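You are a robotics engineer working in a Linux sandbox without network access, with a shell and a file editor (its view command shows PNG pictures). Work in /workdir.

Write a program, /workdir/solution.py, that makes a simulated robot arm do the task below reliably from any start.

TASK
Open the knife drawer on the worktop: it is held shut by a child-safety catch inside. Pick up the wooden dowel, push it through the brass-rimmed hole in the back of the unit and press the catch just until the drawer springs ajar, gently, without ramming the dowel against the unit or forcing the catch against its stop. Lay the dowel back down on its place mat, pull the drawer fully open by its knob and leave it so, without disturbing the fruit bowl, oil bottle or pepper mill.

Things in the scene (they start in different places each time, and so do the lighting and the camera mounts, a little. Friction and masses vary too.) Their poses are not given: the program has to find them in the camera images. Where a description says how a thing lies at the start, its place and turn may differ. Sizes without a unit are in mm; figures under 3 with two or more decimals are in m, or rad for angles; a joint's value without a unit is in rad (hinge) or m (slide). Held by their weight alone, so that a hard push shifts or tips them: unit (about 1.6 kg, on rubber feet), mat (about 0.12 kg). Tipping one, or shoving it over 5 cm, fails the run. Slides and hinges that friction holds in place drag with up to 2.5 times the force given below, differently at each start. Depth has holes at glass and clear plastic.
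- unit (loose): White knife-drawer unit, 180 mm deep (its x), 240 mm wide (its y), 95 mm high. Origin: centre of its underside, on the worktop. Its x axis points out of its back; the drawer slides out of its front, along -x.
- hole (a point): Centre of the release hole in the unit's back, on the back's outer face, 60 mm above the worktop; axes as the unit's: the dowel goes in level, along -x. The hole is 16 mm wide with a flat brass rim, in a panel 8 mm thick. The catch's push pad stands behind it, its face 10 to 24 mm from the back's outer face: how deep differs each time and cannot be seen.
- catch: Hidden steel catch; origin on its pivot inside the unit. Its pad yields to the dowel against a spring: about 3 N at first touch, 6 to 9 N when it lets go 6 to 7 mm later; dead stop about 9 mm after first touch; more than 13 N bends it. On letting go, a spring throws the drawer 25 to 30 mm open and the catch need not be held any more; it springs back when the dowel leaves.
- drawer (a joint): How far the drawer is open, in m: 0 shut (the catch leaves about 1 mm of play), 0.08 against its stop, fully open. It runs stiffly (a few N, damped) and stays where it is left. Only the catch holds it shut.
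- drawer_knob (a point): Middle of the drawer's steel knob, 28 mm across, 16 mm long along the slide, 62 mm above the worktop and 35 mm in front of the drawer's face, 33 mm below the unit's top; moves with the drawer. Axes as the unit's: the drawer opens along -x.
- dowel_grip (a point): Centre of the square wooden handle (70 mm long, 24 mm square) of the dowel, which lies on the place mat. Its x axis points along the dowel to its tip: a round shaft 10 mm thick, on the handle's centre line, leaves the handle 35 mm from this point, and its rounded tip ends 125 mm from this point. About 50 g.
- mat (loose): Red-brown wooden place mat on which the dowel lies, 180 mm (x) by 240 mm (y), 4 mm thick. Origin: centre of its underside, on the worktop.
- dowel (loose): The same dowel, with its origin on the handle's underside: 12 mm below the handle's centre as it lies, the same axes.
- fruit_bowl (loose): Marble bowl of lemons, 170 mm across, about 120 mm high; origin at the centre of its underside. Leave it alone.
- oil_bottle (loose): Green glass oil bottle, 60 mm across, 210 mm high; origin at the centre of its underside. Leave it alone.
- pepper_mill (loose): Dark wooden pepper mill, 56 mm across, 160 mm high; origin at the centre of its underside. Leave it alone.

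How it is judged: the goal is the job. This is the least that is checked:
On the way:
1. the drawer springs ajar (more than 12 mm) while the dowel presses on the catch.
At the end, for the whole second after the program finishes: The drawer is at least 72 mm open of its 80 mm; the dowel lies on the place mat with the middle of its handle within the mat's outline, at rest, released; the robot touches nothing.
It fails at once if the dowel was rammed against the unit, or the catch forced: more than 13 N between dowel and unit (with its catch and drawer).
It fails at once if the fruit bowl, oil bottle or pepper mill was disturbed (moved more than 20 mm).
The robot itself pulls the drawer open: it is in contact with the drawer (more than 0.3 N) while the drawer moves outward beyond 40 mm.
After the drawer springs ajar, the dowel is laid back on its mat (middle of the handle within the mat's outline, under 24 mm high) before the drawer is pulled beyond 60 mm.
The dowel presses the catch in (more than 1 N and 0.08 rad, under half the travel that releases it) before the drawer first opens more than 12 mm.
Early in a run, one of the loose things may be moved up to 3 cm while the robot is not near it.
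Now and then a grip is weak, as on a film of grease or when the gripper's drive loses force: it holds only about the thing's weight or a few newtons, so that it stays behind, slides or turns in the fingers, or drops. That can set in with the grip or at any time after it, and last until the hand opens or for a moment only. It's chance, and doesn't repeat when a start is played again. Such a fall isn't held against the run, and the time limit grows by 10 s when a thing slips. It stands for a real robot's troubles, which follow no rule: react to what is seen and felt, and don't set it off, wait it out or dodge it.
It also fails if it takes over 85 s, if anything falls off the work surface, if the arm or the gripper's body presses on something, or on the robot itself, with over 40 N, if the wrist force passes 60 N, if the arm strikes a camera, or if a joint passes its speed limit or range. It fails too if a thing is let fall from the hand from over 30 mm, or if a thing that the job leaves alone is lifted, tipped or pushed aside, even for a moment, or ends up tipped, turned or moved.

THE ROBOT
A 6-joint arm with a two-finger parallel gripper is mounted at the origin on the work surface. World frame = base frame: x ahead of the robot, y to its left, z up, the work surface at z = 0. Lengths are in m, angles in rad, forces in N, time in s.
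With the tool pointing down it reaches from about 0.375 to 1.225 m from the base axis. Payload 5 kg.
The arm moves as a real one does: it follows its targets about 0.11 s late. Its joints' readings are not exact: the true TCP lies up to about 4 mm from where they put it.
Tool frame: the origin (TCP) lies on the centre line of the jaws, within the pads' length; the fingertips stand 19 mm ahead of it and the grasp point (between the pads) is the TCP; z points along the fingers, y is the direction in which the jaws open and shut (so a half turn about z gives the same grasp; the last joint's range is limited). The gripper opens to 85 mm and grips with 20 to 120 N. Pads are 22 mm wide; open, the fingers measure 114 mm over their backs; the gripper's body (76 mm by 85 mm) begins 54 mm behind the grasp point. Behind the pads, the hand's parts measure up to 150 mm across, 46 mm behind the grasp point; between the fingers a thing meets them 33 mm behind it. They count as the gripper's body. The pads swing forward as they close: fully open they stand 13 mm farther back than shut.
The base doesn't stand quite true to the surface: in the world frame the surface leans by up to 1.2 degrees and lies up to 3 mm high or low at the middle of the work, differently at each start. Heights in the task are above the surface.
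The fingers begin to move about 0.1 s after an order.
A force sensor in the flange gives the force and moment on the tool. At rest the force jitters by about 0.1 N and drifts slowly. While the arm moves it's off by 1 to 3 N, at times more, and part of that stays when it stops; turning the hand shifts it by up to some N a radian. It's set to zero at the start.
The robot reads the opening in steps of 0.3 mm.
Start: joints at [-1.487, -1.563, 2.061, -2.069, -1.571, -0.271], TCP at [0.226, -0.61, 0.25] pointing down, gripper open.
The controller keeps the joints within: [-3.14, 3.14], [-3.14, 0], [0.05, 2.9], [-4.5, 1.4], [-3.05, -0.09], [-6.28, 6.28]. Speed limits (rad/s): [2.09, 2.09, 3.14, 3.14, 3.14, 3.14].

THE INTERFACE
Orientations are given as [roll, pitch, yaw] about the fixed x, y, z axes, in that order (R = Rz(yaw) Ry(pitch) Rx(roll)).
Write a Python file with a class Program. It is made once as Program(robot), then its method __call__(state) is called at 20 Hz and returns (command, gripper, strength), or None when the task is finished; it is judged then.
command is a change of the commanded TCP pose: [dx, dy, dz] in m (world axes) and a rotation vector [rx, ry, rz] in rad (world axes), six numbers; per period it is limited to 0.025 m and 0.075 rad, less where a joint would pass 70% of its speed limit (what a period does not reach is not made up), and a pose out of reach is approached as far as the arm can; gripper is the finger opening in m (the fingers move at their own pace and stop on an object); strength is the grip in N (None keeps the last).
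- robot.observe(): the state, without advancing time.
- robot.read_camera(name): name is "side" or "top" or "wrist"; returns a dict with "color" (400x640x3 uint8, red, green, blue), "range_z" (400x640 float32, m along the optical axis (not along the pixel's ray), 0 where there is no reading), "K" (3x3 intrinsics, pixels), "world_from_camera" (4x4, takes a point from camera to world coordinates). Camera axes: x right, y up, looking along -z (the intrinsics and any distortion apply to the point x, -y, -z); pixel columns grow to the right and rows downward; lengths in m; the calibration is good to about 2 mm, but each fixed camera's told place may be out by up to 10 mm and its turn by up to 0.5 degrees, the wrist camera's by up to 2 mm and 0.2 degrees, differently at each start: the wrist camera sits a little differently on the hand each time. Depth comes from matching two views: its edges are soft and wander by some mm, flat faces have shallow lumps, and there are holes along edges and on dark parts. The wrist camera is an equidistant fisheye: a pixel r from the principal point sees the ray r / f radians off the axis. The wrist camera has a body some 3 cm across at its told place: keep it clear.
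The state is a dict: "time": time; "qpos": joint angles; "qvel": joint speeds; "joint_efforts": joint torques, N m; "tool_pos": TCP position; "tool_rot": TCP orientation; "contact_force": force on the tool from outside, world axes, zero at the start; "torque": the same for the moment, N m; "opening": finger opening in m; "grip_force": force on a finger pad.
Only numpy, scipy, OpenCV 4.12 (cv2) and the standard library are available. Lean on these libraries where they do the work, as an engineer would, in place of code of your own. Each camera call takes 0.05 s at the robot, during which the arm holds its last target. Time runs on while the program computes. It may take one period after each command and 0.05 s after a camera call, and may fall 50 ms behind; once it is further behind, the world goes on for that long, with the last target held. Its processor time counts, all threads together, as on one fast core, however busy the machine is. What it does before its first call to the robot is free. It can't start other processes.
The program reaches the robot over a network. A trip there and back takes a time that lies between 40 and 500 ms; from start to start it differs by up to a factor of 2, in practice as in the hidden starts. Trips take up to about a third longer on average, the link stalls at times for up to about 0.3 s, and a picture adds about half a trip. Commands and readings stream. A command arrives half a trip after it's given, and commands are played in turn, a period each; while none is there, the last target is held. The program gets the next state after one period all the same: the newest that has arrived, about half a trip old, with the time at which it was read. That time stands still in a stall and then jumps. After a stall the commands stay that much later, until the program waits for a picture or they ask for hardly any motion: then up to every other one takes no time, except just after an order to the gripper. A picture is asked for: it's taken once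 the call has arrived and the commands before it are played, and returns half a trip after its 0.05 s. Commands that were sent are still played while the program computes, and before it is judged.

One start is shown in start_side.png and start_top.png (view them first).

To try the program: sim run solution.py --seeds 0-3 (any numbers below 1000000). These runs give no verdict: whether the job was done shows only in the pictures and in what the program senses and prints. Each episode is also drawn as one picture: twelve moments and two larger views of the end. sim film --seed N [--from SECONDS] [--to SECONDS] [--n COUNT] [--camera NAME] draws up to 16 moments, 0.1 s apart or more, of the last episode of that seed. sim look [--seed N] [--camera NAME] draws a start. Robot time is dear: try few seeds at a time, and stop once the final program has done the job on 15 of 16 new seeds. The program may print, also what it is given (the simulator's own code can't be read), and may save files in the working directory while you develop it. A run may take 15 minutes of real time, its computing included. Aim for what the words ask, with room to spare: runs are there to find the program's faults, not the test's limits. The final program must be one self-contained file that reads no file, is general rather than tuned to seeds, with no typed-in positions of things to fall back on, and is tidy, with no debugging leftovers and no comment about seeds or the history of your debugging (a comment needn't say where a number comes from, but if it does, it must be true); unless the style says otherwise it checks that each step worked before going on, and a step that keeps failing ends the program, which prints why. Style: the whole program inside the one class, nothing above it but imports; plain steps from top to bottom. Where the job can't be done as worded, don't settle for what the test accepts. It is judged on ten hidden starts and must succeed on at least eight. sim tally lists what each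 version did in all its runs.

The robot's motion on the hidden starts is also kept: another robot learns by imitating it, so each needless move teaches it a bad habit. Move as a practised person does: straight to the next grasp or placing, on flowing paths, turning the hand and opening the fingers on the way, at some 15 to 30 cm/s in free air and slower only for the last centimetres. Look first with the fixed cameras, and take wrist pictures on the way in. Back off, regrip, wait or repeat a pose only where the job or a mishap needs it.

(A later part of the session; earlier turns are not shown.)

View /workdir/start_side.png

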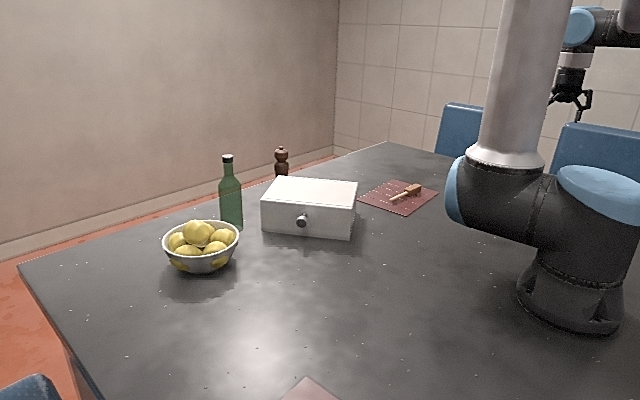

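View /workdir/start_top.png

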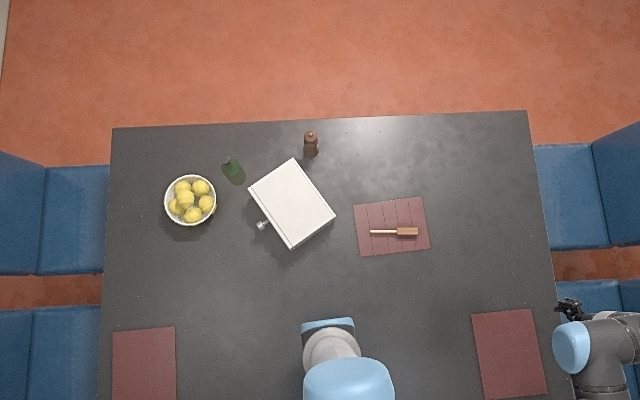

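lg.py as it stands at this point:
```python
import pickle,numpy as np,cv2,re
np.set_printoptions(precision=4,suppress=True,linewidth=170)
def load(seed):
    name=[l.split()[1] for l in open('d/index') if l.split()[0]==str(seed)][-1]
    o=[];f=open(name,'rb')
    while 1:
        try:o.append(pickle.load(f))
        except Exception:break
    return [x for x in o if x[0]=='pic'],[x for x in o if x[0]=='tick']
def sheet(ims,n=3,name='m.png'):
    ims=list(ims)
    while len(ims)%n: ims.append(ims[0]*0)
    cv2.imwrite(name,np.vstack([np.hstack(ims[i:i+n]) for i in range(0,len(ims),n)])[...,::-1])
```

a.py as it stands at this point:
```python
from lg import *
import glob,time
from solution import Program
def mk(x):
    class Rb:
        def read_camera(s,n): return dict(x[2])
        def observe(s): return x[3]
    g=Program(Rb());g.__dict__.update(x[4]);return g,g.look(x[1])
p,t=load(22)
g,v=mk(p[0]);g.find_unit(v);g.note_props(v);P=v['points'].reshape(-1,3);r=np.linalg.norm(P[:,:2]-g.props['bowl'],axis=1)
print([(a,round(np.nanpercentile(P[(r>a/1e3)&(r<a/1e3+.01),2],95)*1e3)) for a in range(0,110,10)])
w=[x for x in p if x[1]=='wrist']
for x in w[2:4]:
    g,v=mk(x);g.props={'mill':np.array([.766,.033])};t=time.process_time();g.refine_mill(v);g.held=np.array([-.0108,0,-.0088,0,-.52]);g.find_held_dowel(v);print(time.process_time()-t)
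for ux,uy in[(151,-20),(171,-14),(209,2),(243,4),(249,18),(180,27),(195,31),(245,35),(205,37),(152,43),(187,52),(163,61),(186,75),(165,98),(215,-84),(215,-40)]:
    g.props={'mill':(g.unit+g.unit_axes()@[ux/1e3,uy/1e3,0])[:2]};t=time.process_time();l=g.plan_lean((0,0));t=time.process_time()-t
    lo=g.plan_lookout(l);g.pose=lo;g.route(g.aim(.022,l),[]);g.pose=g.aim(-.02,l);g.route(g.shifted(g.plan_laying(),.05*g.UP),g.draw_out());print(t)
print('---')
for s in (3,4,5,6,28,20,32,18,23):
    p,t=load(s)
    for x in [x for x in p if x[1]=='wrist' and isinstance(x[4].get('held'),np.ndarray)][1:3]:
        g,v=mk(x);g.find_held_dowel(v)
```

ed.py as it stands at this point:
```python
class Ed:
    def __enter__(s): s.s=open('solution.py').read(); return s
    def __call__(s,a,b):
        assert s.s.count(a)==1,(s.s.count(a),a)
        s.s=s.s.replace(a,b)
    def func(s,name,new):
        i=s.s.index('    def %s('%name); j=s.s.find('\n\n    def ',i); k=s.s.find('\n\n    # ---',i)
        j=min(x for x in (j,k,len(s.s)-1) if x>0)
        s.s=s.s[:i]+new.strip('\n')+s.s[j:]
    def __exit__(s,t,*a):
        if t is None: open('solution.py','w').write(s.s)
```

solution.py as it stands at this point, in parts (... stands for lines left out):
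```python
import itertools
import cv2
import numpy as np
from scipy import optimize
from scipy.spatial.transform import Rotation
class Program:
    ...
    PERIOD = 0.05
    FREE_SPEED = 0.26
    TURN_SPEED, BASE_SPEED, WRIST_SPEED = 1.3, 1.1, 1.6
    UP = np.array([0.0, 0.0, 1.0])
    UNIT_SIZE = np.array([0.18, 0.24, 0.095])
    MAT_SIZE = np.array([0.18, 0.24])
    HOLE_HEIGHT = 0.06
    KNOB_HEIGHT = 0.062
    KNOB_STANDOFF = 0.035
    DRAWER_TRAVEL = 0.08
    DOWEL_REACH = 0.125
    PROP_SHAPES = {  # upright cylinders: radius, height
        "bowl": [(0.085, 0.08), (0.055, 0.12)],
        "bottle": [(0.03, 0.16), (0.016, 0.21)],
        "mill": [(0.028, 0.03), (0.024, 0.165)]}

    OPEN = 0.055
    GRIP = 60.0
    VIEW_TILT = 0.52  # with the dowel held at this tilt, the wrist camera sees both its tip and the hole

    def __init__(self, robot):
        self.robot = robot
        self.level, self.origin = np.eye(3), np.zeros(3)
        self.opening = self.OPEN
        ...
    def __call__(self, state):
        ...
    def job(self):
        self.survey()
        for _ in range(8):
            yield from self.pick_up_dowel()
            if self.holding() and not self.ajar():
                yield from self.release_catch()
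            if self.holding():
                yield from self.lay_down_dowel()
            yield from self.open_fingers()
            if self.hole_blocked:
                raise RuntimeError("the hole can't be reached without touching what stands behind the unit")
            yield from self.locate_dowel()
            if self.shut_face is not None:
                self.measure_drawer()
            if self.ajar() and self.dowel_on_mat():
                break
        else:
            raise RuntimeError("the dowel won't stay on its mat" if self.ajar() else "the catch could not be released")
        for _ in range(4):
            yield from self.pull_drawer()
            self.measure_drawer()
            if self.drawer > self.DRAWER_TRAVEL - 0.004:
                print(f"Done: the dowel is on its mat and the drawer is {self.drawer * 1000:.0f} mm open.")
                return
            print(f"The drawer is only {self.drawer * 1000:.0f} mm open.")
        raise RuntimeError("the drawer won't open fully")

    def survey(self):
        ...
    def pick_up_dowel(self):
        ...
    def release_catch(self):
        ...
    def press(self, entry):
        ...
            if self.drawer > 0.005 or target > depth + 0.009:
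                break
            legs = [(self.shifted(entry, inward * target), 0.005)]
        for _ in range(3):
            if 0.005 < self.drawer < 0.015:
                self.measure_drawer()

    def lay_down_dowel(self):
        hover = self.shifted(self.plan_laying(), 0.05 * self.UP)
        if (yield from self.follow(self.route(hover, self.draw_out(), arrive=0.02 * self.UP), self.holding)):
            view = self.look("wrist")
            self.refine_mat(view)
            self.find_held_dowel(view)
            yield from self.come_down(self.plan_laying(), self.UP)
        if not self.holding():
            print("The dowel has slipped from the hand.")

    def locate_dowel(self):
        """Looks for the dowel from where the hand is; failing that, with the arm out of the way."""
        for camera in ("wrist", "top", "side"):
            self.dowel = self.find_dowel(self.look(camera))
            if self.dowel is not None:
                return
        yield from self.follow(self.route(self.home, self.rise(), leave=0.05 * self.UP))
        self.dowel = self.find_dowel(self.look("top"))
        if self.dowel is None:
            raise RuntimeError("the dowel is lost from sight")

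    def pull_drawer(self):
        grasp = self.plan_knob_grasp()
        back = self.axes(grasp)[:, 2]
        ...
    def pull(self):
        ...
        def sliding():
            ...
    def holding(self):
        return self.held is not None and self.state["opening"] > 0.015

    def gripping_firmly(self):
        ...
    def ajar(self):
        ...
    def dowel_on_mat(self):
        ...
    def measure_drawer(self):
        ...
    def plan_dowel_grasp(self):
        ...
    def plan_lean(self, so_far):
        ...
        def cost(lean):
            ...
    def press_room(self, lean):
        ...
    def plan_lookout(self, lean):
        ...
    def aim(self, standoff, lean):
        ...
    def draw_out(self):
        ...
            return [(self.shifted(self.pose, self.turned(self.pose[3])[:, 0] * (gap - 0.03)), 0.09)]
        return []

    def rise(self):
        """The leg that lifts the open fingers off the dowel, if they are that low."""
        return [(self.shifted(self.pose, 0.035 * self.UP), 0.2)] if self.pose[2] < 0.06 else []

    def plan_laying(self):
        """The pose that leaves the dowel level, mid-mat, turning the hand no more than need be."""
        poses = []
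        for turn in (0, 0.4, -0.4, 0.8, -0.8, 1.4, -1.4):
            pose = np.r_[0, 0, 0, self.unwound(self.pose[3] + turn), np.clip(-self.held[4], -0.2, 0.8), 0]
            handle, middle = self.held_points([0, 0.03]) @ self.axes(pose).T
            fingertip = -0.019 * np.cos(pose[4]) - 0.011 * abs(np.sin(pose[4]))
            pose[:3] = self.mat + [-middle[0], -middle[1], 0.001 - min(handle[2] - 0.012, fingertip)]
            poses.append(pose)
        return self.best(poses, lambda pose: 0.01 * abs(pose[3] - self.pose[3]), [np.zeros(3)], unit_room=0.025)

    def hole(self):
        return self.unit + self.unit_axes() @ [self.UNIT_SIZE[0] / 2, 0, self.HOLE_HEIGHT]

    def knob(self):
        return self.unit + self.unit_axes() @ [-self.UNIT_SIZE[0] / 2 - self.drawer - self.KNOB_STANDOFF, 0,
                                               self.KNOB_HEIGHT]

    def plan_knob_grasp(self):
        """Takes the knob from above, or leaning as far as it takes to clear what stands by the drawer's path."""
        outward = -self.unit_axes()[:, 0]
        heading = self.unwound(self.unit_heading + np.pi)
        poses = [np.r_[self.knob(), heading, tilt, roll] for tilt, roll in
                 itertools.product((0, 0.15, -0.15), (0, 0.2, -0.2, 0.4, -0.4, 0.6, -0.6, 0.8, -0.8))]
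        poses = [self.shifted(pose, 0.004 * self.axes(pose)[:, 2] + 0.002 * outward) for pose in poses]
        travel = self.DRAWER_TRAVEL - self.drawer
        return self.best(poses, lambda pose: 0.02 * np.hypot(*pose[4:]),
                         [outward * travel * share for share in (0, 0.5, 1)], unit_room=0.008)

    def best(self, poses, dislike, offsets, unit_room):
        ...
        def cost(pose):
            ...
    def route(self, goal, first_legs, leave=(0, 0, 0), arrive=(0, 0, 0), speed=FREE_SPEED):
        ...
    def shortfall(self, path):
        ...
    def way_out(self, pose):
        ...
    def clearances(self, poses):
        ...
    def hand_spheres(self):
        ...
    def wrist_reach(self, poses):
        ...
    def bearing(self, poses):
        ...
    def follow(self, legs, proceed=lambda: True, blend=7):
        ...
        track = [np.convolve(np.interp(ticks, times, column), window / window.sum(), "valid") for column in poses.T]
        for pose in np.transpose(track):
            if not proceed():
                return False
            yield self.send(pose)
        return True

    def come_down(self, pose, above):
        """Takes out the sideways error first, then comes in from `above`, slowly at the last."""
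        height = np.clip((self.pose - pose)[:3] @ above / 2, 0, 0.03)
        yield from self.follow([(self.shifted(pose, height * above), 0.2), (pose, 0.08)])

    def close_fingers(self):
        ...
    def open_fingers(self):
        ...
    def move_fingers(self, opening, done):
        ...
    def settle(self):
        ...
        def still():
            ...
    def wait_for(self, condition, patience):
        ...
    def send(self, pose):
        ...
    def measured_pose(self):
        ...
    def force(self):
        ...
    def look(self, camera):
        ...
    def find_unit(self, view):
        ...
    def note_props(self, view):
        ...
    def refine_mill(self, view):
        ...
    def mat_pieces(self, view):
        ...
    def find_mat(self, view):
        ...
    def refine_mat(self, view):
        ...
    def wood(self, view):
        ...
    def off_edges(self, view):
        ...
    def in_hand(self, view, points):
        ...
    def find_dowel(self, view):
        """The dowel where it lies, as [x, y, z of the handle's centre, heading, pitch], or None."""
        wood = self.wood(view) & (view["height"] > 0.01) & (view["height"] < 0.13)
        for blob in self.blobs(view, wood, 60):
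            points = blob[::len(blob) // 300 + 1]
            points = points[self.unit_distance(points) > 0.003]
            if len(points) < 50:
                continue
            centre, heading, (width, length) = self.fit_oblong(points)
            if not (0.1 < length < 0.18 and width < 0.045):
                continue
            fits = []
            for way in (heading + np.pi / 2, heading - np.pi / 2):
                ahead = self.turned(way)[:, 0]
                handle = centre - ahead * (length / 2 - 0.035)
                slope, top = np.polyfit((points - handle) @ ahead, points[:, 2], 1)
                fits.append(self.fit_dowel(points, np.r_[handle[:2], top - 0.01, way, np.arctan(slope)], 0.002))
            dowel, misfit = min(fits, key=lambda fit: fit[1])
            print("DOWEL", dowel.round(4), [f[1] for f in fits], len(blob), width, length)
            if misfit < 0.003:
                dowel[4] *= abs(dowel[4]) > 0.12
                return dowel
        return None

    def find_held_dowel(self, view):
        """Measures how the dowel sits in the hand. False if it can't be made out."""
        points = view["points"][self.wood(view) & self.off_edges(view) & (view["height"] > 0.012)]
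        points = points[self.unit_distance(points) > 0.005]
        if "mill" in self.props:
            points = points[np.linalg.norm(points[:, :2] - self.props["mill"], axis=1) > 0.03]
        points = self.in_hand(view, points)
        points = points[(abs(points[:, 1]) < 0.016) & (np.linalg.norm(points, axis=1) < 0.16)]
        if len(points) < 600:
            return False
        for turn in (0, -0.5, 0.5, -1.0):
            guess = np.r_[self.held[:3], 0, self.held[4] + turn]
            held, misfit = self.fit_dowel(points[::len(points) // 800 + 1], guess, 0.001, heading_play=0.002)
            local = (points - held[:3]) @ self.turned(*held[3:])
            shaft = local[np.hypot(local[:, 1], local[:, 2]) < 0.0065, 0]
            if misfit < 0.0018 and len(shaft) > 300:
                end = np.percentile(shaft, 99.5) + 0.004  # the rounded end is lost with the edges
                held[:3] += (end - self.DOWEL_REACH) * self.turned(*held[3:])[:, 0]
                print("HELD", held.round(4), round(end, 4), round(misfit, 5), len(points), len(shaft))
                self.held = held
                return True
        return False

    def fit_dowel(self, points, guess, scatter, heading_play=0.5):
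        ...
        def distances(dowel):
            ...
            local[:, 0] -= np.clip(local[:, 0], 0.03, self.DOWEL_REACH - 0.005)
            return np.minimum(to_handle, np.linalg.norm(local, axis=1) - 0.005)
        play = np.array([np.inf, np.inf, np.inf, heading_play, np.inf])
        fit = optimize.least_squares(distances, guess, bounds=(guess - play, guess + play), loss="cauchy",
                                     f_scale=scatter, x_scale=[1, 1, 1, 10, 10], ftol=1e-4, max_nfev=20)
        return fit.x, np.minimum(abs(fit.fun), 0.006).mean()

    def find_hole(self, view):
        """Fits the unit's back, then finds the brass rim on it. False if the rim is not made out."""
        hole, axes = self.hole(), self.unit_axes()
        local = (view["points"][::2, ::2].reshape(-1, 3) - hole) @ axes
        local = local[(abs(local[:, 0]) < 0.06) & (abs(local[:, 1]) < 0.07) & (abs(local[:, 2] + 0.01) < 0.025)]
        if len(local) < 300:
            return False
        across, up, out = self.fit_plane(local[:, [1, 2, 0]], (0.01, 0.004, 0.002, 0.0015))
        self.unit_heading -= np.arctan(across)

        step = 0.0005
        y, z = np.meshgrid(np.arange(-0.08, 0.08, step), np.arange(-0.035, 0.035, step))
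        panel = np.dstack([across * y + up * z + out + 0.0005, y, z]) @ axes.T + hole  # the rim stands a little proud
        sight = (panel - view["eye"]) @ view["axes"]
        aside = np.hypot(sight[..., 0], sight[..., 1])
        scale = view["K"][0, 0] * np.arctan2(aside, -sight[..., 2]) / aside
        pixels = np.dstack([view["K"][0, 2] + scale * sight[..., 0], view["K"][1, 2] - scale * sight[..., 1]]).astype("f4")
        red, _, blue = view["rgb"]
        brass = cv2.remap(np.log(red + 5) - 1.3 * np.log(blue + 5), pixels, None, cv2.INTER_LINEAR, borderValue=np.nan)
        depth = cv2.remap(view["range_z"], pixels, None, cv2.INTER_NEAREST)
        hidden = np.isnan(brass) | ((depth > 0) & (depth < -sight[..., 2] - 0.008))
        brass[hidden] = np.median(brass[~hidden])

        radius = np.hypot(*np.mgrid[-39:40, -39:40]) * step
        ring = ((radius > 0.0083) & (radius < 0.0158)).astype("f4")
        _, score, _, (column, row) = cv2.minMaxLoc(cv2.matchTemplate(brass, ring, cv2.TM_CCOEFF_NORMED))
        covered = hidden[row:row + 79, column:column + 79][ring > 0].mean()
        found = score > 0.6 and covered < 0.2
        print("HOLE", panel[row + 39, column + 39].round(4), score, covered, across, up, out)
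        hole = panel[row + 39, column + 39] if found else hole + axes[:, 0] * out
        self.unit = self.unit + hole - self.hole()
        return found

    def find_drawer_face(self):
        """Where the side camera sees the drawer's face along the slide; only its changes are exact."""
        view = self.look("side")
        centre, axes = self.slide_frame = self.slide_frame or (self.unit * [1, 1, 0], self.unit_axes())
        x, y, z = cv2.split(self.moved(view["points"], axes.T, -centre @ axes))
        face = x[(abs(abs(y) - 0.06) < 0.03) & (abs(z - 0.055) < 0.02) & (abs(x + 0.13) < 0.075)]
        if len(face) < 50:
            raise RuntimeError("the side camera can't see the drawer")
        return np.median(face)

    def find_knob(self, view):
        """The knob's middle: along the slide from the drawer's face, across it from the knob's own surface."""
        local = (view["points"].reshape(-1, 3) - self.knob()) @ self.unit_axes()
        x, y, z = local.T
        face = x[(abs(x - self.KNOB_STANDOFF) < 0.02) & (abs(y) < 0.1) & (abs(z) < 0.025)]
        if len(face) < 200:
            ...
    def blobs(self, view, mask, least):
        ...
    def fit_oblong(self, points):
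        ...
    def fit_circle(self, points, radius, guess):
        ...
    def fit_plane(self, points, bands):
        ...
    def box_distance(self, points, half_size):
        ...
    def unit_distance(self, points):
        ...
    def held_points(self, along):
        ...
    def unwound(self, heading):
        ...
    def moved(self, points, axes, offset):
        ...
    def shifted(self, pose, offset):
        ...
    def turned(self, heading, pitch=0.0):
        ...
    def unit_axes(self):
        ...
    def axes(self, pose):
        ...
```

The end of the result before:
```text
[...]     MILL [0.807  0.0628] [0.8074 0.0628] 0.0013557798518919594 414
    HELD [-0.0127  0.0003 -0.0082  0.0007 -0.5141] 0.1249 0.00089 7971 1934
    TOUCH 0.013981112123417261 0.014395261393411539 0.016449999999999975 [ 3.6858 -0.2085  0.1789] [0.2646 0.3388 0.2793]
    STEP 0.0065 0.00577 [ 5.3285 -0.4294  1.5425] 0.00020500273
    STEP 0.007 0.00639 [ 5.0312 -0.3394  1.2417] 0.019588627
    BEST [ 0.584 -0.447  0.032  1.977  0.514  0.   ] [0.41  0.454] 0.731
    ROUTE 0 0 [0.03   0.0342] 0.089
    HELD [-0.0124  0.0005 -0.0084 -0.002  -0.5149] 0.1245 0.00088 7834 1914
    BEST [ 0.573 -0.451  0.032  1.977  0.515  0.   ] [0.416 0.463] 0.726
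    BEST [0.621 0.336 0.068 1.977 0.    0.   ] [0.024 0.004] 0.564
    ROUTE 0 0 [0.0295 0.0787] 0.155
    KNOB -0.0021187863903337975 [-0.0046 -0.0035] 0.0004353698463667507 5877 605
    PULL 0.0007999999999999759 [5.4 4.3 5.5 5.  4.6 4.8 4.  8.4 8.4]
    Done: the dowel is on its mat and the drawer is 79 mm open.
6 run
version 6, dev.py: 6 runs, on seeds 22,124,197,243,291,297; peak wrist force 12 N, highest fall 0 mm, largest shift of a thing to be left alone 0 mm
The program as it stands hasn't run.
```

```bash
cd /workdir; cat > a.py <<'E'
from lg import *
import sys
for s in sys.argv[1:]:
    p,t=load(s);print('seed',s)
    g=np.array([x[1]['grip_force'] for x in t]);on=np.nonzero((g[1:]>0)&(g[:-1]==0))[0]+1
    for i in on:
        j=i
        while j<len(g) and g[j]>0:j+=1
        k=[a for a in range(i,j) if 'open_fingers' not in t[a][5]]
        print('  t=%.1f dur %.1f min %.1f'%(t[i][1]['time'],(j-i)*.05,g[k[1:] or k].min()),np.round(g[i:j][:26]).astype(int) if g[k[1:] or k].min()<50 else '', )
E
python3 a.py 22 124 297 291 18 32
```

```text
seed 22
  t=4.0 dur 1.8 min 12.2 [32 59 59 59 59 59 18 13 12 12 12 12 12 12 12 12 12 12 12 12 12 12 12 12 12 12]
  t=7.4 dur 1.6 min 3.9 [59 59 59 59 59 13  5  4 64 64 64 64 64 64 64 64 64 64 64 64 64 64 64 64 64 64]
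  t=10.3 dur 1.7 min 4.0 [ 0 59 59 59 59 59 10  4 64 64 64 64 64 64 64 64 64 64 64 64 64 64 64 64 64 64]
  t=13.2 dur 10.0 min 58.7 
  t=28.7 dur 1.2 min 58.4 
seed 124
  t=4.2 dur 1.7 min 11.2 [60 59 59 59 59 59 15 12 11 11 11 11 11 11 11 11 11 11 11 11 11 11 11 11 11 11]
  t=7.1 dur 9.5 min 58.7 
  t=22.7 dur 1.2 min 58.4 
seed 297
  t=3.8 dur 0.6 min 0.0 [30 59 60 59 59 20  4  2  1  1  0]
  t=7.0 dur 10.0 min 59.3 
  t=23.1 dur 1.2 min 58.1 
seed 291
  t=4.0 dur 10.8 min 58.7 
  t=20.4 dur 1.3 min 58.3 
seed 18
  t=4.2 dur 4.8 min 22.6 [61 59 59 59 59 59 59 59 59 59 59 59 59 59 59 59 59 59 59 59 59 59 59 59 59 59]
  t=10.8 dur 1.7 min 7.2 [32 60 60 60 60 60 10  8  7  7  7  7  7  7  7  7  7  7  7  7  7  7  7  7  7  7]
  t=13.9 dur 1.7 min 6.5 [32 60 60 60 60 60 20  7  7  7  7  7  7  7  7  7  7  7  7  7  7  7  7  7  7  7]
  t=16.9 dur 8.8 min 59.6 
  t=31.3 dur 1.3 min 58.4 
seed 32
  t=3.8 dur 5.1 min 6.1 [60 59 59 59 59 59 59 59 59 59 59 59 59 59 59 59 59 59 59 59 59 59 59 59 59 59]
  t=10.3 dur 10.4 min 59.1 
  t=26.2 dur 1.4 min 58.4
```

```bash
cd /workdir; python3 - <<'E'
from ed import Ed
with Ed() as rep:
  rep.func('lay_down_dowel','''
    def lay_down_dowel(self):
        """Lays the dowel mid-mat; or straight back where it lay, if the grip gave way as it was lifted."""
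        put_back = np.linalg.norm(self.pose[:3] - self.dowel[:3]) < 0.08 and not self.draw_out()
        if not put_back:
            hover = self.shifted(self.plan_laying(), 0.05 * self.UP)
            yield from self.follow(self.route(hover, self.draw_out(), arrive=0.02 * self.UP), self.holding)
        if self.holding():
            view = self.look("wrist")
            self.refine_mat(view)
            self.find_held_dowel(view)
            if put_back:
                laid = self.laying_pose(self.dowel[:3] - 0.012 * self.UP, self.dowel[3])
            else:
                laid = self.plan_laying()
            yield from self.come_down(laid, self.UP, self.holding)
        if not self.holding():
            print("The dowel has slipped from the hand.")
''')
  rep.func('plan_laying','''
    def plan_laying(self):
        """The pose that leaves the dowel mid-mat, turning the hand no more than need be."""
        headings = self.pose[3] + np.array([0, 0.4, -0.4, 0.8, -0.8, 1.4, -1.4])
        poses = [self.laying_pose(self.mat - 0.03 * self.turned(heading)[:, 0], heading) for heading in headings]
        return self.best(poses, lambda pose: 0.01 * abs(pose[3] - self.pose[3]), [np.zeros(3)], unit_room=0.025)

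    def laying_pose(self, spot, heading):
        """The pose that holds the dowel level, the underside of its handle just above `spot`."""
        pose = np.r_[0, 0, 0, self.unwound(heading), np.clip(-self.held[4], -0.2, 0.8), 0]
        x, y, z = self.axes(pose) @ self.held[:3]
        fingertip = -0.019 * np.cos(pose[4]) - 0.011 * abs(np.sin(pose[4]))
        pose[:3] = spot - [x, y, min(z - 0.012, fingertip) - 0.001]
        return pose
''')
  rep("def come_down(self, pose, above):","def come_down(self, pose, above, proceed=lambda: True):")
  rep("(pose, 0.08)])\n\n    def close","(pose, 0.08)], proceed)\n\n    def close")
  rep('self.state["opening"] > 0.015','self.state["opening"] > 0.02')
  rep('''        poses = [np.r_[self.knob(), heading, tilt, roll] for tilt, roll in
                 itertools.product((0, 0.15, -0.15), (0, 0.2, -0.2, 0.4, -0.4, 0.6, -0.6, 0.8, -0.8))]
        poses = [self.shifted(pose, 0.004 * self.axes(pose)[:, 2] + 0.002 * outward) for pose in poses]
''','''        poses = [np.r_[self.knob() - set_back * outward, heading, tilt, roll] for set_back, tilt, roll in
                 itertools.product((0, 0.004), (0, 0.15, -0.15), (0, 0.2, -0.2, 0.4, -0.4, 0.6, -0.6, 0.8, -0.8))]
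        poses = [self.shifted(pose, 0.004 * self.axes(pose)[:, 2]) for pose in poses]
''')
E
cat > a.py <<'E'
from lg import *
from solution import Program
def mk(x):
    class Rb:
        def read_camera(s,n): return dict(x[2])
        def observe(s): return x[3]
    g=Program(Rb());g.__dict__.update(x[4]);return g,g.look(x[1])
p,t=load(243)
x=[x for x in p if x[1]=='wrist' and isinstance(x[4].get('held'),np.ndarray)][-1]
for d in ([0,0,0,0,0],[0,0,.01,0,0],[.008,0,.018,0,0],[.02,0,-.01,0,0],[-.015,0,.008,0,0],[0,0,0,0,.3],[0,0,.01,0,-.6],[0,0,0,0,1.0]):
    g,v=mk(x);g.held=g.held+d;print(d,g.find_held_dowel(v))
E
python3 a.py
cp tail.py tail0.py
cat > inj.py <<'E'

_B2 = Program
class Program(_B2):
    n = 0; left = 0
    def __call__(s, st):
        out = super().__call__(st)
        g, names = s.steps, []
        while g is not None and g.gi_frame is not None:
            names.append(g.gi_code.co_name); g = g.gi_yieldfrom
        if WHERE in names and (WHERE != 'lay_down_dowel' or s.ajar()):
            s.n += 1
            if s.n == WHEN: s.left = 6; print('INJECT', st['time'])
        if s.left and out is not None:
            s.left -= 1
            return out[0], 0.04, out[2]
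        return out
E
i=0; for c in "press 40 40" "lay_down_dowel 22 41" "release_catch 38 42"; do set -- $c; (cat solution.py tail.py; echo "WHERE,WHEN='$1',$2"; cat inj.py) > inj$3.py; (sim run inj$3.py --seeds $3 > d/inj$3.txt &) ; sleep 0.5; done; sleep 5; while pgrep -f "sim run" >/dev/null; do sleep 2; done; cat d/inj4*.txt | tee d/last.txt | grep -v -e printed -e SETTLE -e UNIT -e STEP| cut -c1-150; awk '/^seed/{s=$2;sub(":","",s)} /LOG/{print s,$2}' d/last.txt >> d/index
```

```text
HELD [-0.0119 -0.0007 -0.0083 -0.002  -0.5276] 0.1244 0.00126 8814 1853
[0, 0, 0, 0, 0] True
HELD [-0.0119 -0.0007 -0.0083 -0.002  -0.5276] 0.1244 0.00126 8814 1853
[0, 0, 0.01, 0, 0] True
[0.008, 0, 0.018, 0, 0] False
HELD [-0.0119 -0.0007 -0.0083 -0.002  -0.5276] 0.1244 0.00126 8814 1853
[0.02, 0, -0.01, 0, 0] True
HELD [-0.0119 -0.0007 -0.0083 -0.002  -0.5276] 0.1244 0.00126 8814 1853
[-0.015, 0, 0.008, 0, 0] True
HELD [-0.0119 -0.0007 -0.0083 -0.002  -0.5276] 0.1244 0.00126 8814 1853
[0, 0, 0, 0, 0.3] True
HELD [-0.0119 -0.0007 -0.0083 -0.002  -0.5277] 0.124 0.00126 8814 1853
[0, 0, 0.01, 0, -0.6] True
HELD [-0.0119 -0.0007 -0.0083 -0.002  -0.5276] 0.1244 0.00126 8814 1853
[0, 0, 0, 0, 1.0] True
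```

```bash
cd /workdir; sleep 25; cat d/inj4*.txt | tee d/last.txt | grep -v -e printed -e SETTLE -e UNIT -e STEP| cut -c1-150; awk '/^seed/{s=$2;sub(":","",s)} /LOG/{print s,$2}' d/last.txt >> d/index
```

```text
seed 41: ran (21.15 s, 0.07 s of it while the program computed)
  peaks (forces smoothed over 0.04 s; joint_speed as a share of its limit): {'wrist_N': 11.07, 'joint_speed': 0.45}
    LOG d/r_1799215069978436484.pkl
    DOWEL [ 0.4884 -0.2111  0.016  -0.2693 -0.0733] [0.003677381842367612, 0.002219615694709606] 263 0.0368431955575943 0.16276052594184875
    BEST [ 0.493 -0.212  0.029 -0.269  0.52   0.   ] [0.049 0.327] 0.256
    ROUTE 0 0 [0.0857 0.3297] 0.239
    DOWEL [ 0.4987 -0.2107  0.0207 -0.2805 -0.0003] [0.002907010855440099, 0.0006070337885050865] 4089 0.02587844990193844 0.16480869054794312
    BEST [ 0.504 -0.212  0.034 -0.28   0.52   0.   ] [0.053 0.32 ] 0.267
    BEST [ 0.641 -0.202  0.113  1.998  0.52   0.   ] [0.055 0.222] 0.642
    ROUTE 0 0 [0.0453 0.1982] 0.113
    HOLE [ 0.5779 -0.0418  0.067 ] 0.8963242769241333 0.0 -0.004897980594370526 -0.0023090724244292124 0.0021984306488467185
    MILL [0.7685 0.0961] [0.7518 0.0969] 0.0017222129292757508 457
    HELD [-0.0121 -0.0002 -0.0086 -0.0019 -0.5205] 0.1241 0.00089 8045 1832
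    ROUTE 0 0 [0.022  0.2121] 0.113
    HOLE [ 0.5779 -0.042   0.067 ] 0.9076935648918152 0.0 -0.0008432638200110689 -0.00012508917251850038 -0.00036425442806696024
    MILL [0.768  0.0968] [0.7685 0.0961] 0.0018270863005146881 419
    HELD [-0.0119 -0.0003 -0.0086 -0.002  -0.5208] 0.1231 0.00091 8015 1831
    TOUCH 0.012532351424422855 0.012735371416847968 0.015249999999999988 [ 3.5103 -0.5845  0.013 ] [0.2552 0.2429 0.25  ]
    BEST [ 0.506 -0.316  0.035  2.003  0.521  0.   ] [0.115 0.404] 0.586
    ROUTE 0 0 [0.03   0.2148] 0.093
    INJECT 12.3833
    The dowel has slipped from the hand.
    DOWEL [ 0.5357 -0.283   0.049   2.0935 -0.2567] [0.0034828076773439623, 0.0035874119281509723] 5337 0.030333343893289566 0.16846869885921478
    DOWEL [ 0.5235 -0.2824  0.0159  2.0842 -0.0318] [0.0024091941625499175, 0.003553996419745299] 299 0.03982129320502281 0.16479213535785675
    BEST [0.478 0.175 0.073 2.003 0.    0.   ] [0.022 0.147] 0.356
    ROUTE 0 0.0008 [0.0242 0.1837] 0.162
    KNOB -0.003958929218338771 [-0.0036 -0.0041] 0.0004177553582171466 6160 634
    PULL 0.000799077888366674 [5.7 4.9 4.7 4.2 3.9 4.2 9.3]
    Done: the dowel is on its mat and the drawer is 79 mm open.
seed 41 drawn, picture: /workdir/pics/film_32_41.png
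1 run
seed 42: ran (29.72 s, 0.05 s of it while the program computed)
  peaks (forces smoothed over 0.04 s; joint_speed as a share of its limit): {'wrist_N': 8.33, 'joint_speed': 0.52}
    LOG d/r_1799215070567060552.pkl
    DOWEL [ 0.545  -0.4066  0.0157  3.5108 -0.0081] [0.002142375405967784, 0.0038257586368268797] 279 0.037183746695518494 0.1589479297399521
    BEST [ 0.54  -0.408  0.029 -2.772  0.52   0.   ] [0.2   0.404] 0.62
    ROUTE 0 0 [0.2179 0.4309] 0.254
    DOWEL [ 0.5421 -0.3928  0.0169  3.5917 -0.0049] [0.0005583813267511493, 0.0029479454552299605] 4041 0.027231767773628235 0.1638626605272293
    BEST [ 0.538 -0.395  0.03  -2.692  0.52   0.   ] [0.185 0.384] 0.602
    BEST [ 0.611 -0.285  0.113 -4.506  0.52   0.   ] [0.055 0.312] 0.635
    ROUTE 0 0 [0.0552 0.3123] 0.113
    HOLE [ 0.5835 -0.123   0.064 ] 0.8899565935134888 0.0 -0.014013386114035969 0.011360830597281893 0.010058638698633215
    HELD [-0.0113  0.0004 -0.0088 -0.0014 -0.5226] 0.1244 0.00087 8237 1891
    ROUTE 0 0 [0.022  0.2894] 0.113
    INJECT 5.7
    The grip on the dowel has given way.
    BEST [ 0.576 -0.381  0.031 -4.499  0.523  0.   ] [0.131 0.411] 0.667
    ROUTE 0 0 [0.033  0.3017] 0.096
    The dowel has slipped from the hand.
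    DOWEL [ 0.6468 -0.2939  0.0185  0.9826 -0.0006] [0.0030746913688915857, 0.0008142725986285691] 3909 0.027467045933008194 0.17722661793231964
    BEST [ 0.65  -0.29   0.032  0.983  0.52   0.   ] [0.139 0.368] 0.561
    ROUTE 0 0 [0.1303 0.2867] 0.13
    DOWEL [ 0.6463 -0.2934  0.0176  0.9811  0.0066] [0.0030734324073972315, 0.0006064851872693166] 4069 0.026783635839819908 0.16434459388256073
    BEST [ 0.649 -0.289  0.031  0.981  0.52   0.   ] [0.138 0.368] 0.56
    BEST [ 0.622 -0.294  0.117  1.791  0.52   0.   ] [0.055 0.314] 0.65
    ROUTE 0 0 [0.0552 0.2814] 0.117
    HOLE [ 0.5835 -0.1228  0.064 ] 0.8848748803138733 0.0 -0.00035497174883524434 0.010913950114371579 -0.0007273399017614909
    HELD [-0.0115  0.0005 -0.0081 -0.0003 -0.5136] 0.1251 0.00091 8196 1895
    ROUTE 0 0 [0.022  0.2874] 0.117
    HOLE [ 0.5836 -0.1233  0.064 ] 0.8943589925765991 0.0 0.0022188916176976922 0.015162646932983205 1.9871961266694658e-05
    HELD [-0.0123  0.0006 -0.0078 -0.0004 -0.5126] 0.1247 0.00084 8032 1878
    TOUCH 0.009478305154705472 0.009970629771738154 0.01224999999999998 [ 3.7502 -0.6605  0.4547] [0.2858 0.2848 0.2464]
    BEST [ 0.589 -0.378  0.031  1.789  0.513  0.   ] [0.131 0.401] 0.673
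    ROUTE 0 0 [0.03   0.2935] 0.089
    HELD [-0.0115  0.0007 -0.0083 -0.002  -0.5112] 0.1241 0.00086 8064 1870
    BEST [ 0.582 -0.379  0.032  1.789  0.511  0.   ] [0.13  0.404] 0.668
    DOWEL [ 0.5831 -0.3824  0.0182  1.7973  0.0068] [0.0006820048539588041, 0.0028355429356267552] 9057 0.026679277420043945 0.15572130680084229
    BEST [0.532 0.111 0.07  1.789 0.    0.   ] [0.022 0.112] 0.394
    ROUTE 2 0 [0.0377 0.1287] 0.171
    KNOB -0.0008727377462297431 [-0.003  -0.0022] 0.0004989965916676505 6252 629
    PULL 0.0007999999999999966 [4.  2.7 3.2 3.3 3.4 3.2 3.1 3.2 6.5 6.5]
    Done: the dowel is on its mat and the drawer is 79 mm open.
seed 42 drawn, picture: /workdir/pics/film_33_42.png
1 run
```

```bash
cd /workdir; cat d/inj40.txt | cut -c1-150; pgrep -af "sim run"; ls d/inj* inj*; sim tally | tail -4
```

```text
seed 40: ran (30.93 s)
  peaks (forces smoothed over 0.04 s; joint_speed as a share of its limit): {'wrist_N': 10.35, 'joint_speed': 0.45}
  printed:
    LOG d/r_1799215069547909103.pkl
    UNIT [0.5322 0.0724 0.    ] 1.845492138751782 [0.1799 0.2402] 35 0
    DOWEL [ 0.4776 -0.3001  0.0158 -1.3564 -0.0379] [0.0034186607016767384, 0.001984102037195923] 291 0.03258970379829407 0.16266372799873352
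    BEST [ 0.479 -0.305  0.029 -1.356  0.52   0.   ] [0.141 0.276] 0.341
    ROUTE 0 0 [0.1934 0.3112] 0.235
    DOWEL [ 0.4896 -0.2901  0.0155 -1.329  -0.0129] [0.003074538933682015, 0.0006230471010674774] 4078 0.026004159823060036 0.16459302604198456
    BEST [ 0.491 -0.295  0.028 -1.329  0.52   0.   ] [0.136 0.264] 0.346
    UNIT [0.5321 0.0924 0.    ] 1.801552261097158 [0.1766 0.2371] 43 0
    BEST [ 0.593 -0.166  0.113  1.802  0.52   0.   ] [0.055 0.158] 0.559
    ROUTE 0 0 [0.0552 0.1423] 0.113
    HOLE [0.5613 0.016  0.064 ] 0.9115737676620483 0.0 -0.013564541649632757 0.011914772358422155 -0.009320586548170818
    MILL [0.7341 0.0631] [0.7207 0.0527] 0.001651685565862624 446
    HELD [-0.0114  0.0013 -0.009  -0.0019 -0.5317] 0.1241 0.00057 7547 1794
    ROUTE 0 0 [0.022  0.1524] 0.113
    HOLE [0.5618 0.016  0.0635] 0.9160047173500061 0.0 -0.0029728447808076283 0.009907548720923382 -0.00041735204297541827
    MILL [0.7337 0.0631] [0.7341 0.0631] 0.0015285053400252956 413
    HELD [-0.0115  0.0012 -0.009  -0.002  -0.5322] 0.1245 0.00061 7550 1780
    SETTLE [-0.0001  0.     -0.      0.0001  0.0001  0.0001]
    INJECT 10.1167
    The grip on the dowel has given way.
    BEST [ 0.473 -0.316  0.03   1.818  0.532  0.   ] [0.187 0.362] 0.549
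    ROUTE 0 0 [0.03   0.1529] 0.088
    The dowel has slipped from the hand.
    DOWEL [ 0.5861 -0.0959  0.0245  1.7817  0.306 ] [0.0007873046977893488, 0.0029813419428938895] 7921 0.027793854475021362 0.1468326598405838
    BEST [ 0.586 -0.095  0.038  1.782  0.52   0.   ] [0.096 0.13 ] 0.52
    ROUTE 0 0 [0.0985 0.1344] 0.135
    DOWEL [ 0.5855 -0.0952  0.0244  1.7794  0.308 ] [0.0008123677307737619, 0.0028974937576982953] 5087 0.026597265154123306 0.14658935368061066
    BEST [ 0.585 -0.094  0.038  1.779  0.52   0.   ] [0.096 0.13 ] 0.519
    BEST [ 0.605 -0.154  0.117  1.818  0.52   0.   ] [0.069 0.143] 0.567
    ROUTE 0 0 [0.0297 0.1365] 0.117
    HOLE [0.5618 0.0163 0.064 ] 0.5469768047332764 0.4818904593639576 0.0034075449004182102 0.010237039313416352 -0.0007475398088165709
    MILL [0.7331 0.0631] [0.7191 0.0534] 0.0014362250768462786 405
    HELD [-0.0083  0.001  -0.0116 -0.0019 -0.2119] 0.1247 0.00054 8636 2783
    ROUTE 0 0 [0.022  0.1508] 0.117
    HOLE [0.5619 0.0159 0.062 ] 0.7761757373809814 0.1974381625441696 -0.0017498758083936263 0.00545019424234995 0.00042212833998928555
    MILL [0.733  0.0631] [0.7331 0.0631] 0.002000139924132404 417
    HELD [-0.0085  0.0011 -0.0116 -0.0016 -0.2129] 0.1249 0.00052 8579 2750
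    SETTLE [ 0.      0.0001 -0.      0.0001  0.0002 -0.    ]
    TOUCH 0.01673232603604576 0.017178250880131685 0.01924668469530705 [3.5977 0.0139 0.42  ] [0.2985 0.3708 0.2857]
    STEP 0.0065 0.0055 [ 5.9156 -0.9101  1.0517] -0.00035446882
    STEP 0.007 0.00628 [ 5.3251 -0.7467  0.8577] 0.007873431
    BEST [ 0.46  -0.31   0.032  1.816  0.213  0.   ] [0.181 0.367] 0.455
    ROUTE 0 0 [0.03   0.1521] 0.089
    HELD [-0.008   0.001  -0.0117 -0.0012 -0.2127] 0.1252 0.0006 8598 2704
    BEST [ 0.47  -0.311  0.031  1.816  0.213  0.   ] [0.182 0.36 ] 0.464
    DOWEL [ 0.4706 -0.3164  0.0164  1.8198  0.0046] [0.0005779190051943629, 0.0028389170337590306] 9869 0.026260318234562874 0.1604258418083191
    BEST [0.505 0.244 0.068 1.816 0.    0.   ] [0.019 0.016] 0.413
    ROUTE 2 0 [0.0404 0.0762] 0.169
    KNOB -0.0016192296397402328 [-0.0034  0.0001] 0.0004385005694828451 6354 672
    PULL 0.0007999999999999975 [3.4 3.7 3.  1.9 2.4 2.6 3.  6.8 6.8]
    Done: the dowel is on its mat and the drawer is 79 mm open.
seed 40 drawn, picture: /workdir/pics/film_31_40.png
1 run
d/inj40.txt
d/inj41.txt
d/inj42.txt
inj.py
inj40.py
inj41.py
inj42.py
version 7, inj41.py: 1 runs, on seeds 41; peak wrist force 11 N, highest fall 27 mm, largest shift of a thing to be left alone 0 mm
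version 8, inj42.py: 1 runs, on seeds 42; peak wrist force 8 N, highest fall 57 mm, largest shift of a thing to be left alone 0 mm
version 9, inj40.py: 1 runs, on seeds 40; peak wrist force 10 N, highest fall 23 mm, largest shift of a thing to be left alone 0 mm
The program as it stands hasn't run.
```

```bash
cd /workdir; python3 - <<'E'
from ed import Ed
with Ed() as rep:
  rep('''        if not self.holding():
            print("The dowel has slipped from the hand.")
''','')
  rep('''                yield from self.lay_down_dowel()
''','''                yield from self.lay_down_dowel()
            if self.held is not None and not self.holding():
                print("The dowel has slipped from the hand.")
                yield from self.wait_for(lambda: False, 0.4)  # for it to stop tumbling
''')
  rep('''        for turn in (0, -0.5, 0.5, -1.0):
            guess = np.r_[self.held[:3], 0, self.held[4] + turn]
''','''        for sag, turn in ((0, 0), (0.014, 0), (0, -0.5), (0, 0.5), (0, -1.0)):
            guess = np.r_[self.held[:3] - sag * self.UP, 0, self.held[4] + turn]
''')
  rep("0.1 < length < 0.18 and width < 0.045","0.1 < length < 0.2 and width < 0.05")
  rep("if misfit < 0.003:","if misfit < 0.0032:")
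  i=rep.s.index("    def find_hole(");j=rep.s.index("    def find_drawer_face(")
  rep.s=rep.s[:i]+'''    def find_hole(self, view):
        """Fits the unit's back, then finds the brass rim on it. False if the rim is not made out."""
        hole, axes = self.hole(), self.unit_axes()
        local = (view["points"][::2, ::2].reshape(-1, 3) - hole) @ axes
        local = local[(abs(local[:, 0]) < 0.06) & (abs(local[:, 1]) < 0.09) & (abs(local[:, 2] + 0.01) < 0.025)]
        if len(local) < 300:
            return False
        across, up, out = self.fit_plane(local[:, [1, 2, 0]], (0.01, 0.004, 0.002, 0.0015))
        self.unit_heading -= np.arctan(across)
        y, z = np.meshgrid(np.arange(-0.08, 0.08, self.RIM_GRID), np.arange(-0.035, 0.035, self.RIM_GRID))
        proud = 0.0005
        rim = self.find_rim(view, np.dstack([across * y + up * z + out + proud, y, z]) @ axes.T + hole)
        print("HOLE", rim, across, up, out)
        self.unit = self.unit + (hole + axes[:, 0] * out if rim is None else rim) - self.hole()
        return rim is not None

    def find_rim(self, view, panel):
        """The point of the grid `panel` about which the picture best shows a brass ring, or None."""
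        sight = (panel - view["eye"]) @ view["axes"]
        aside = np.hypot(sight[..., 0], sight[..., 1])
        scale = view["K"][0, 0] * np.arctan2(aside, -sight[..., 2]) / aside
        pixels = (view["K"][:2, 2] + scale[..., None] * sight[..., :2] * [1, -1]).astype("f4")
        red, _, blue = view["rgb"]
        brass = cv2.remap(np.log(red + 5) - 1.3 * np.log(blue + 5), pixels, None, cv2.INTER_LINEAR, borderValue=np.nan)
        depth = cv2.remap(cv2.medianBlur(view["range_z"], 3), pixels, None, cv2.INTER_NEAREST)
        hidden = np.isnan(brass) | ((depth > 0) & (depth < -sight[..., 2] - 0.008))
        seen = 1 - cv2.dilate(hidden.astype("f4"), np.ones((7, 7)))
        brass = np.nan_to_num(brass - np.nanmedian(brass)) * seen

        # Normalised correlation with the ring, over only what the dowel and the picture's edge leave in sight.
        reach = 39
        radius = np.hypot(*np.mgrid[-reach:reach + 1, -reach:reach + 1]) * self.RIM_GRID
        ring = ((radius > 0.0083) & (radius < 0.0158)).astype("f4")
        count, total, squares = (cv2.matchTemplate(image, np.ones_like(ring), cv2.TM_CCORR)
                                 for image in (seen, brass, brass ** 2))
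        ring_count, ring_total = (cv2.matchTemplate(image, ring, cv2.TM_CCORR) for image in (seen, brass))
        count += 1
        spread = (squares - total ** 2 / count) * (ring_count - ring_count ** 2 / count)
        scores = (ring_total - total * ring_count / count) / np.sqrt(np.maximum(spread, 1))
        _, score, _, (column, row) = cv2.minMaxLoc(scores * (ring_count > 0.4 * ring.sum()))
        print("RIM", round(score, 2), ring_count[row, column] / ring.sum())
        return panel[row + reach, column + reach] if score > 0.7 else None

'''+rep.s[j:]
  rep("    OPEN = 0.055\n","    RIM_GRID = 0.0005\n    OPEN = 0.055\n")
E
cat > a.py <<'E'
from lg import *
import time
from solution import Program
def mk(x):
    class Rb:
        def read_camera(s,n): return dict(x[2])
        def observe(s): return x[3]
    g=Program(Rb());g.__dict__.update(x[4]);return g,g.look(x[1])
ims=[]
for s in (40,1,32,124,22,6):
    p,t=load(s);print(s)
    for x in p:
        if x[1]=='wrist' and isinstance(x[4].get('held'),np.ndarray):
            g,v=mk(x);g.__dict__.pop('hole',None)
            if np.linalg.norm(g.pose[:3]-g.hole())<.23 and g.drawer<.01 and g.pose[2]>.07:
                t0=time.process_time();g.find_hole(v)
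                if s in(40,1):ims.append(v['color'])
print(time.process_time()-t0)
sheet(ims)
import glob
g=Program(None);res=[]
for f in sorted(glob.glob('looks/*')):
    im=cv2.imread(f)[...,::-1];v={'rgb':[c.astype('f4') for c in cv2.split(im.copy())]};r,gr,b=v['rgb']
    roi=np.zeros(r.shape,bool);roi[165:335,335:515]=1
    m=(gr<.87*r)&(gr<1.12*b)&roi;n,L,st,c=cv2.connectedComponentsWithStats(cv2.morphologyEx(m.astype('u1'),cv2.MORPH_CLOSE,np.ones((3,3))));i=1+np.argmax(st[1:,4])
    sz=sorted(cv2.minAreaRect(np.argwhere(L==i).astype('f4'))[1])
    w=g.wood(v)&roi&(cv2.dilate((L==i).astype('u1'),np.ones((71,71)))>0);n,L2,st2,_=cv2.connectedComponentsWithStats(w.astype('u1'));j=1+np.argmax(st2[1:,4])
    res.append((f[6:-4],st[i,4],round(sz[0]),round(sz[1]),st2[j,4],round(max(cv2.minAreaRect(np.argwhere(L2==j).astype('f4'))[1]))))
for k in (1,2,3,4,5):print(k,[(r[0],int(r[k])) for r in sorted(res,key=lambda r:r[k])[:6]+sorted(res,key=lambda r:r[k])[-2:]])
E
OMP_NUM_THREADS=1 python3 a.py
```

View /workdir/m.png

```text
Traceback (most recent call last):
  File "/workdir/a.py", line 11, in <module>
    p,t=load(s);print(s)
        ~~~~^^^
  File "/workdir/lg.py", line 4, in load
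    name=[l.split()[1] for l in open('d/index') if l.split()[0]==str(seed)][-1]
         ~~~~~~~~~~~~~~~~~~~~~~~~~~~~~~~~~~~~~~~~~~~~~~~~~~~~~~~~~~~~~~~~~~^^^^
IndexError: list index out of range
```

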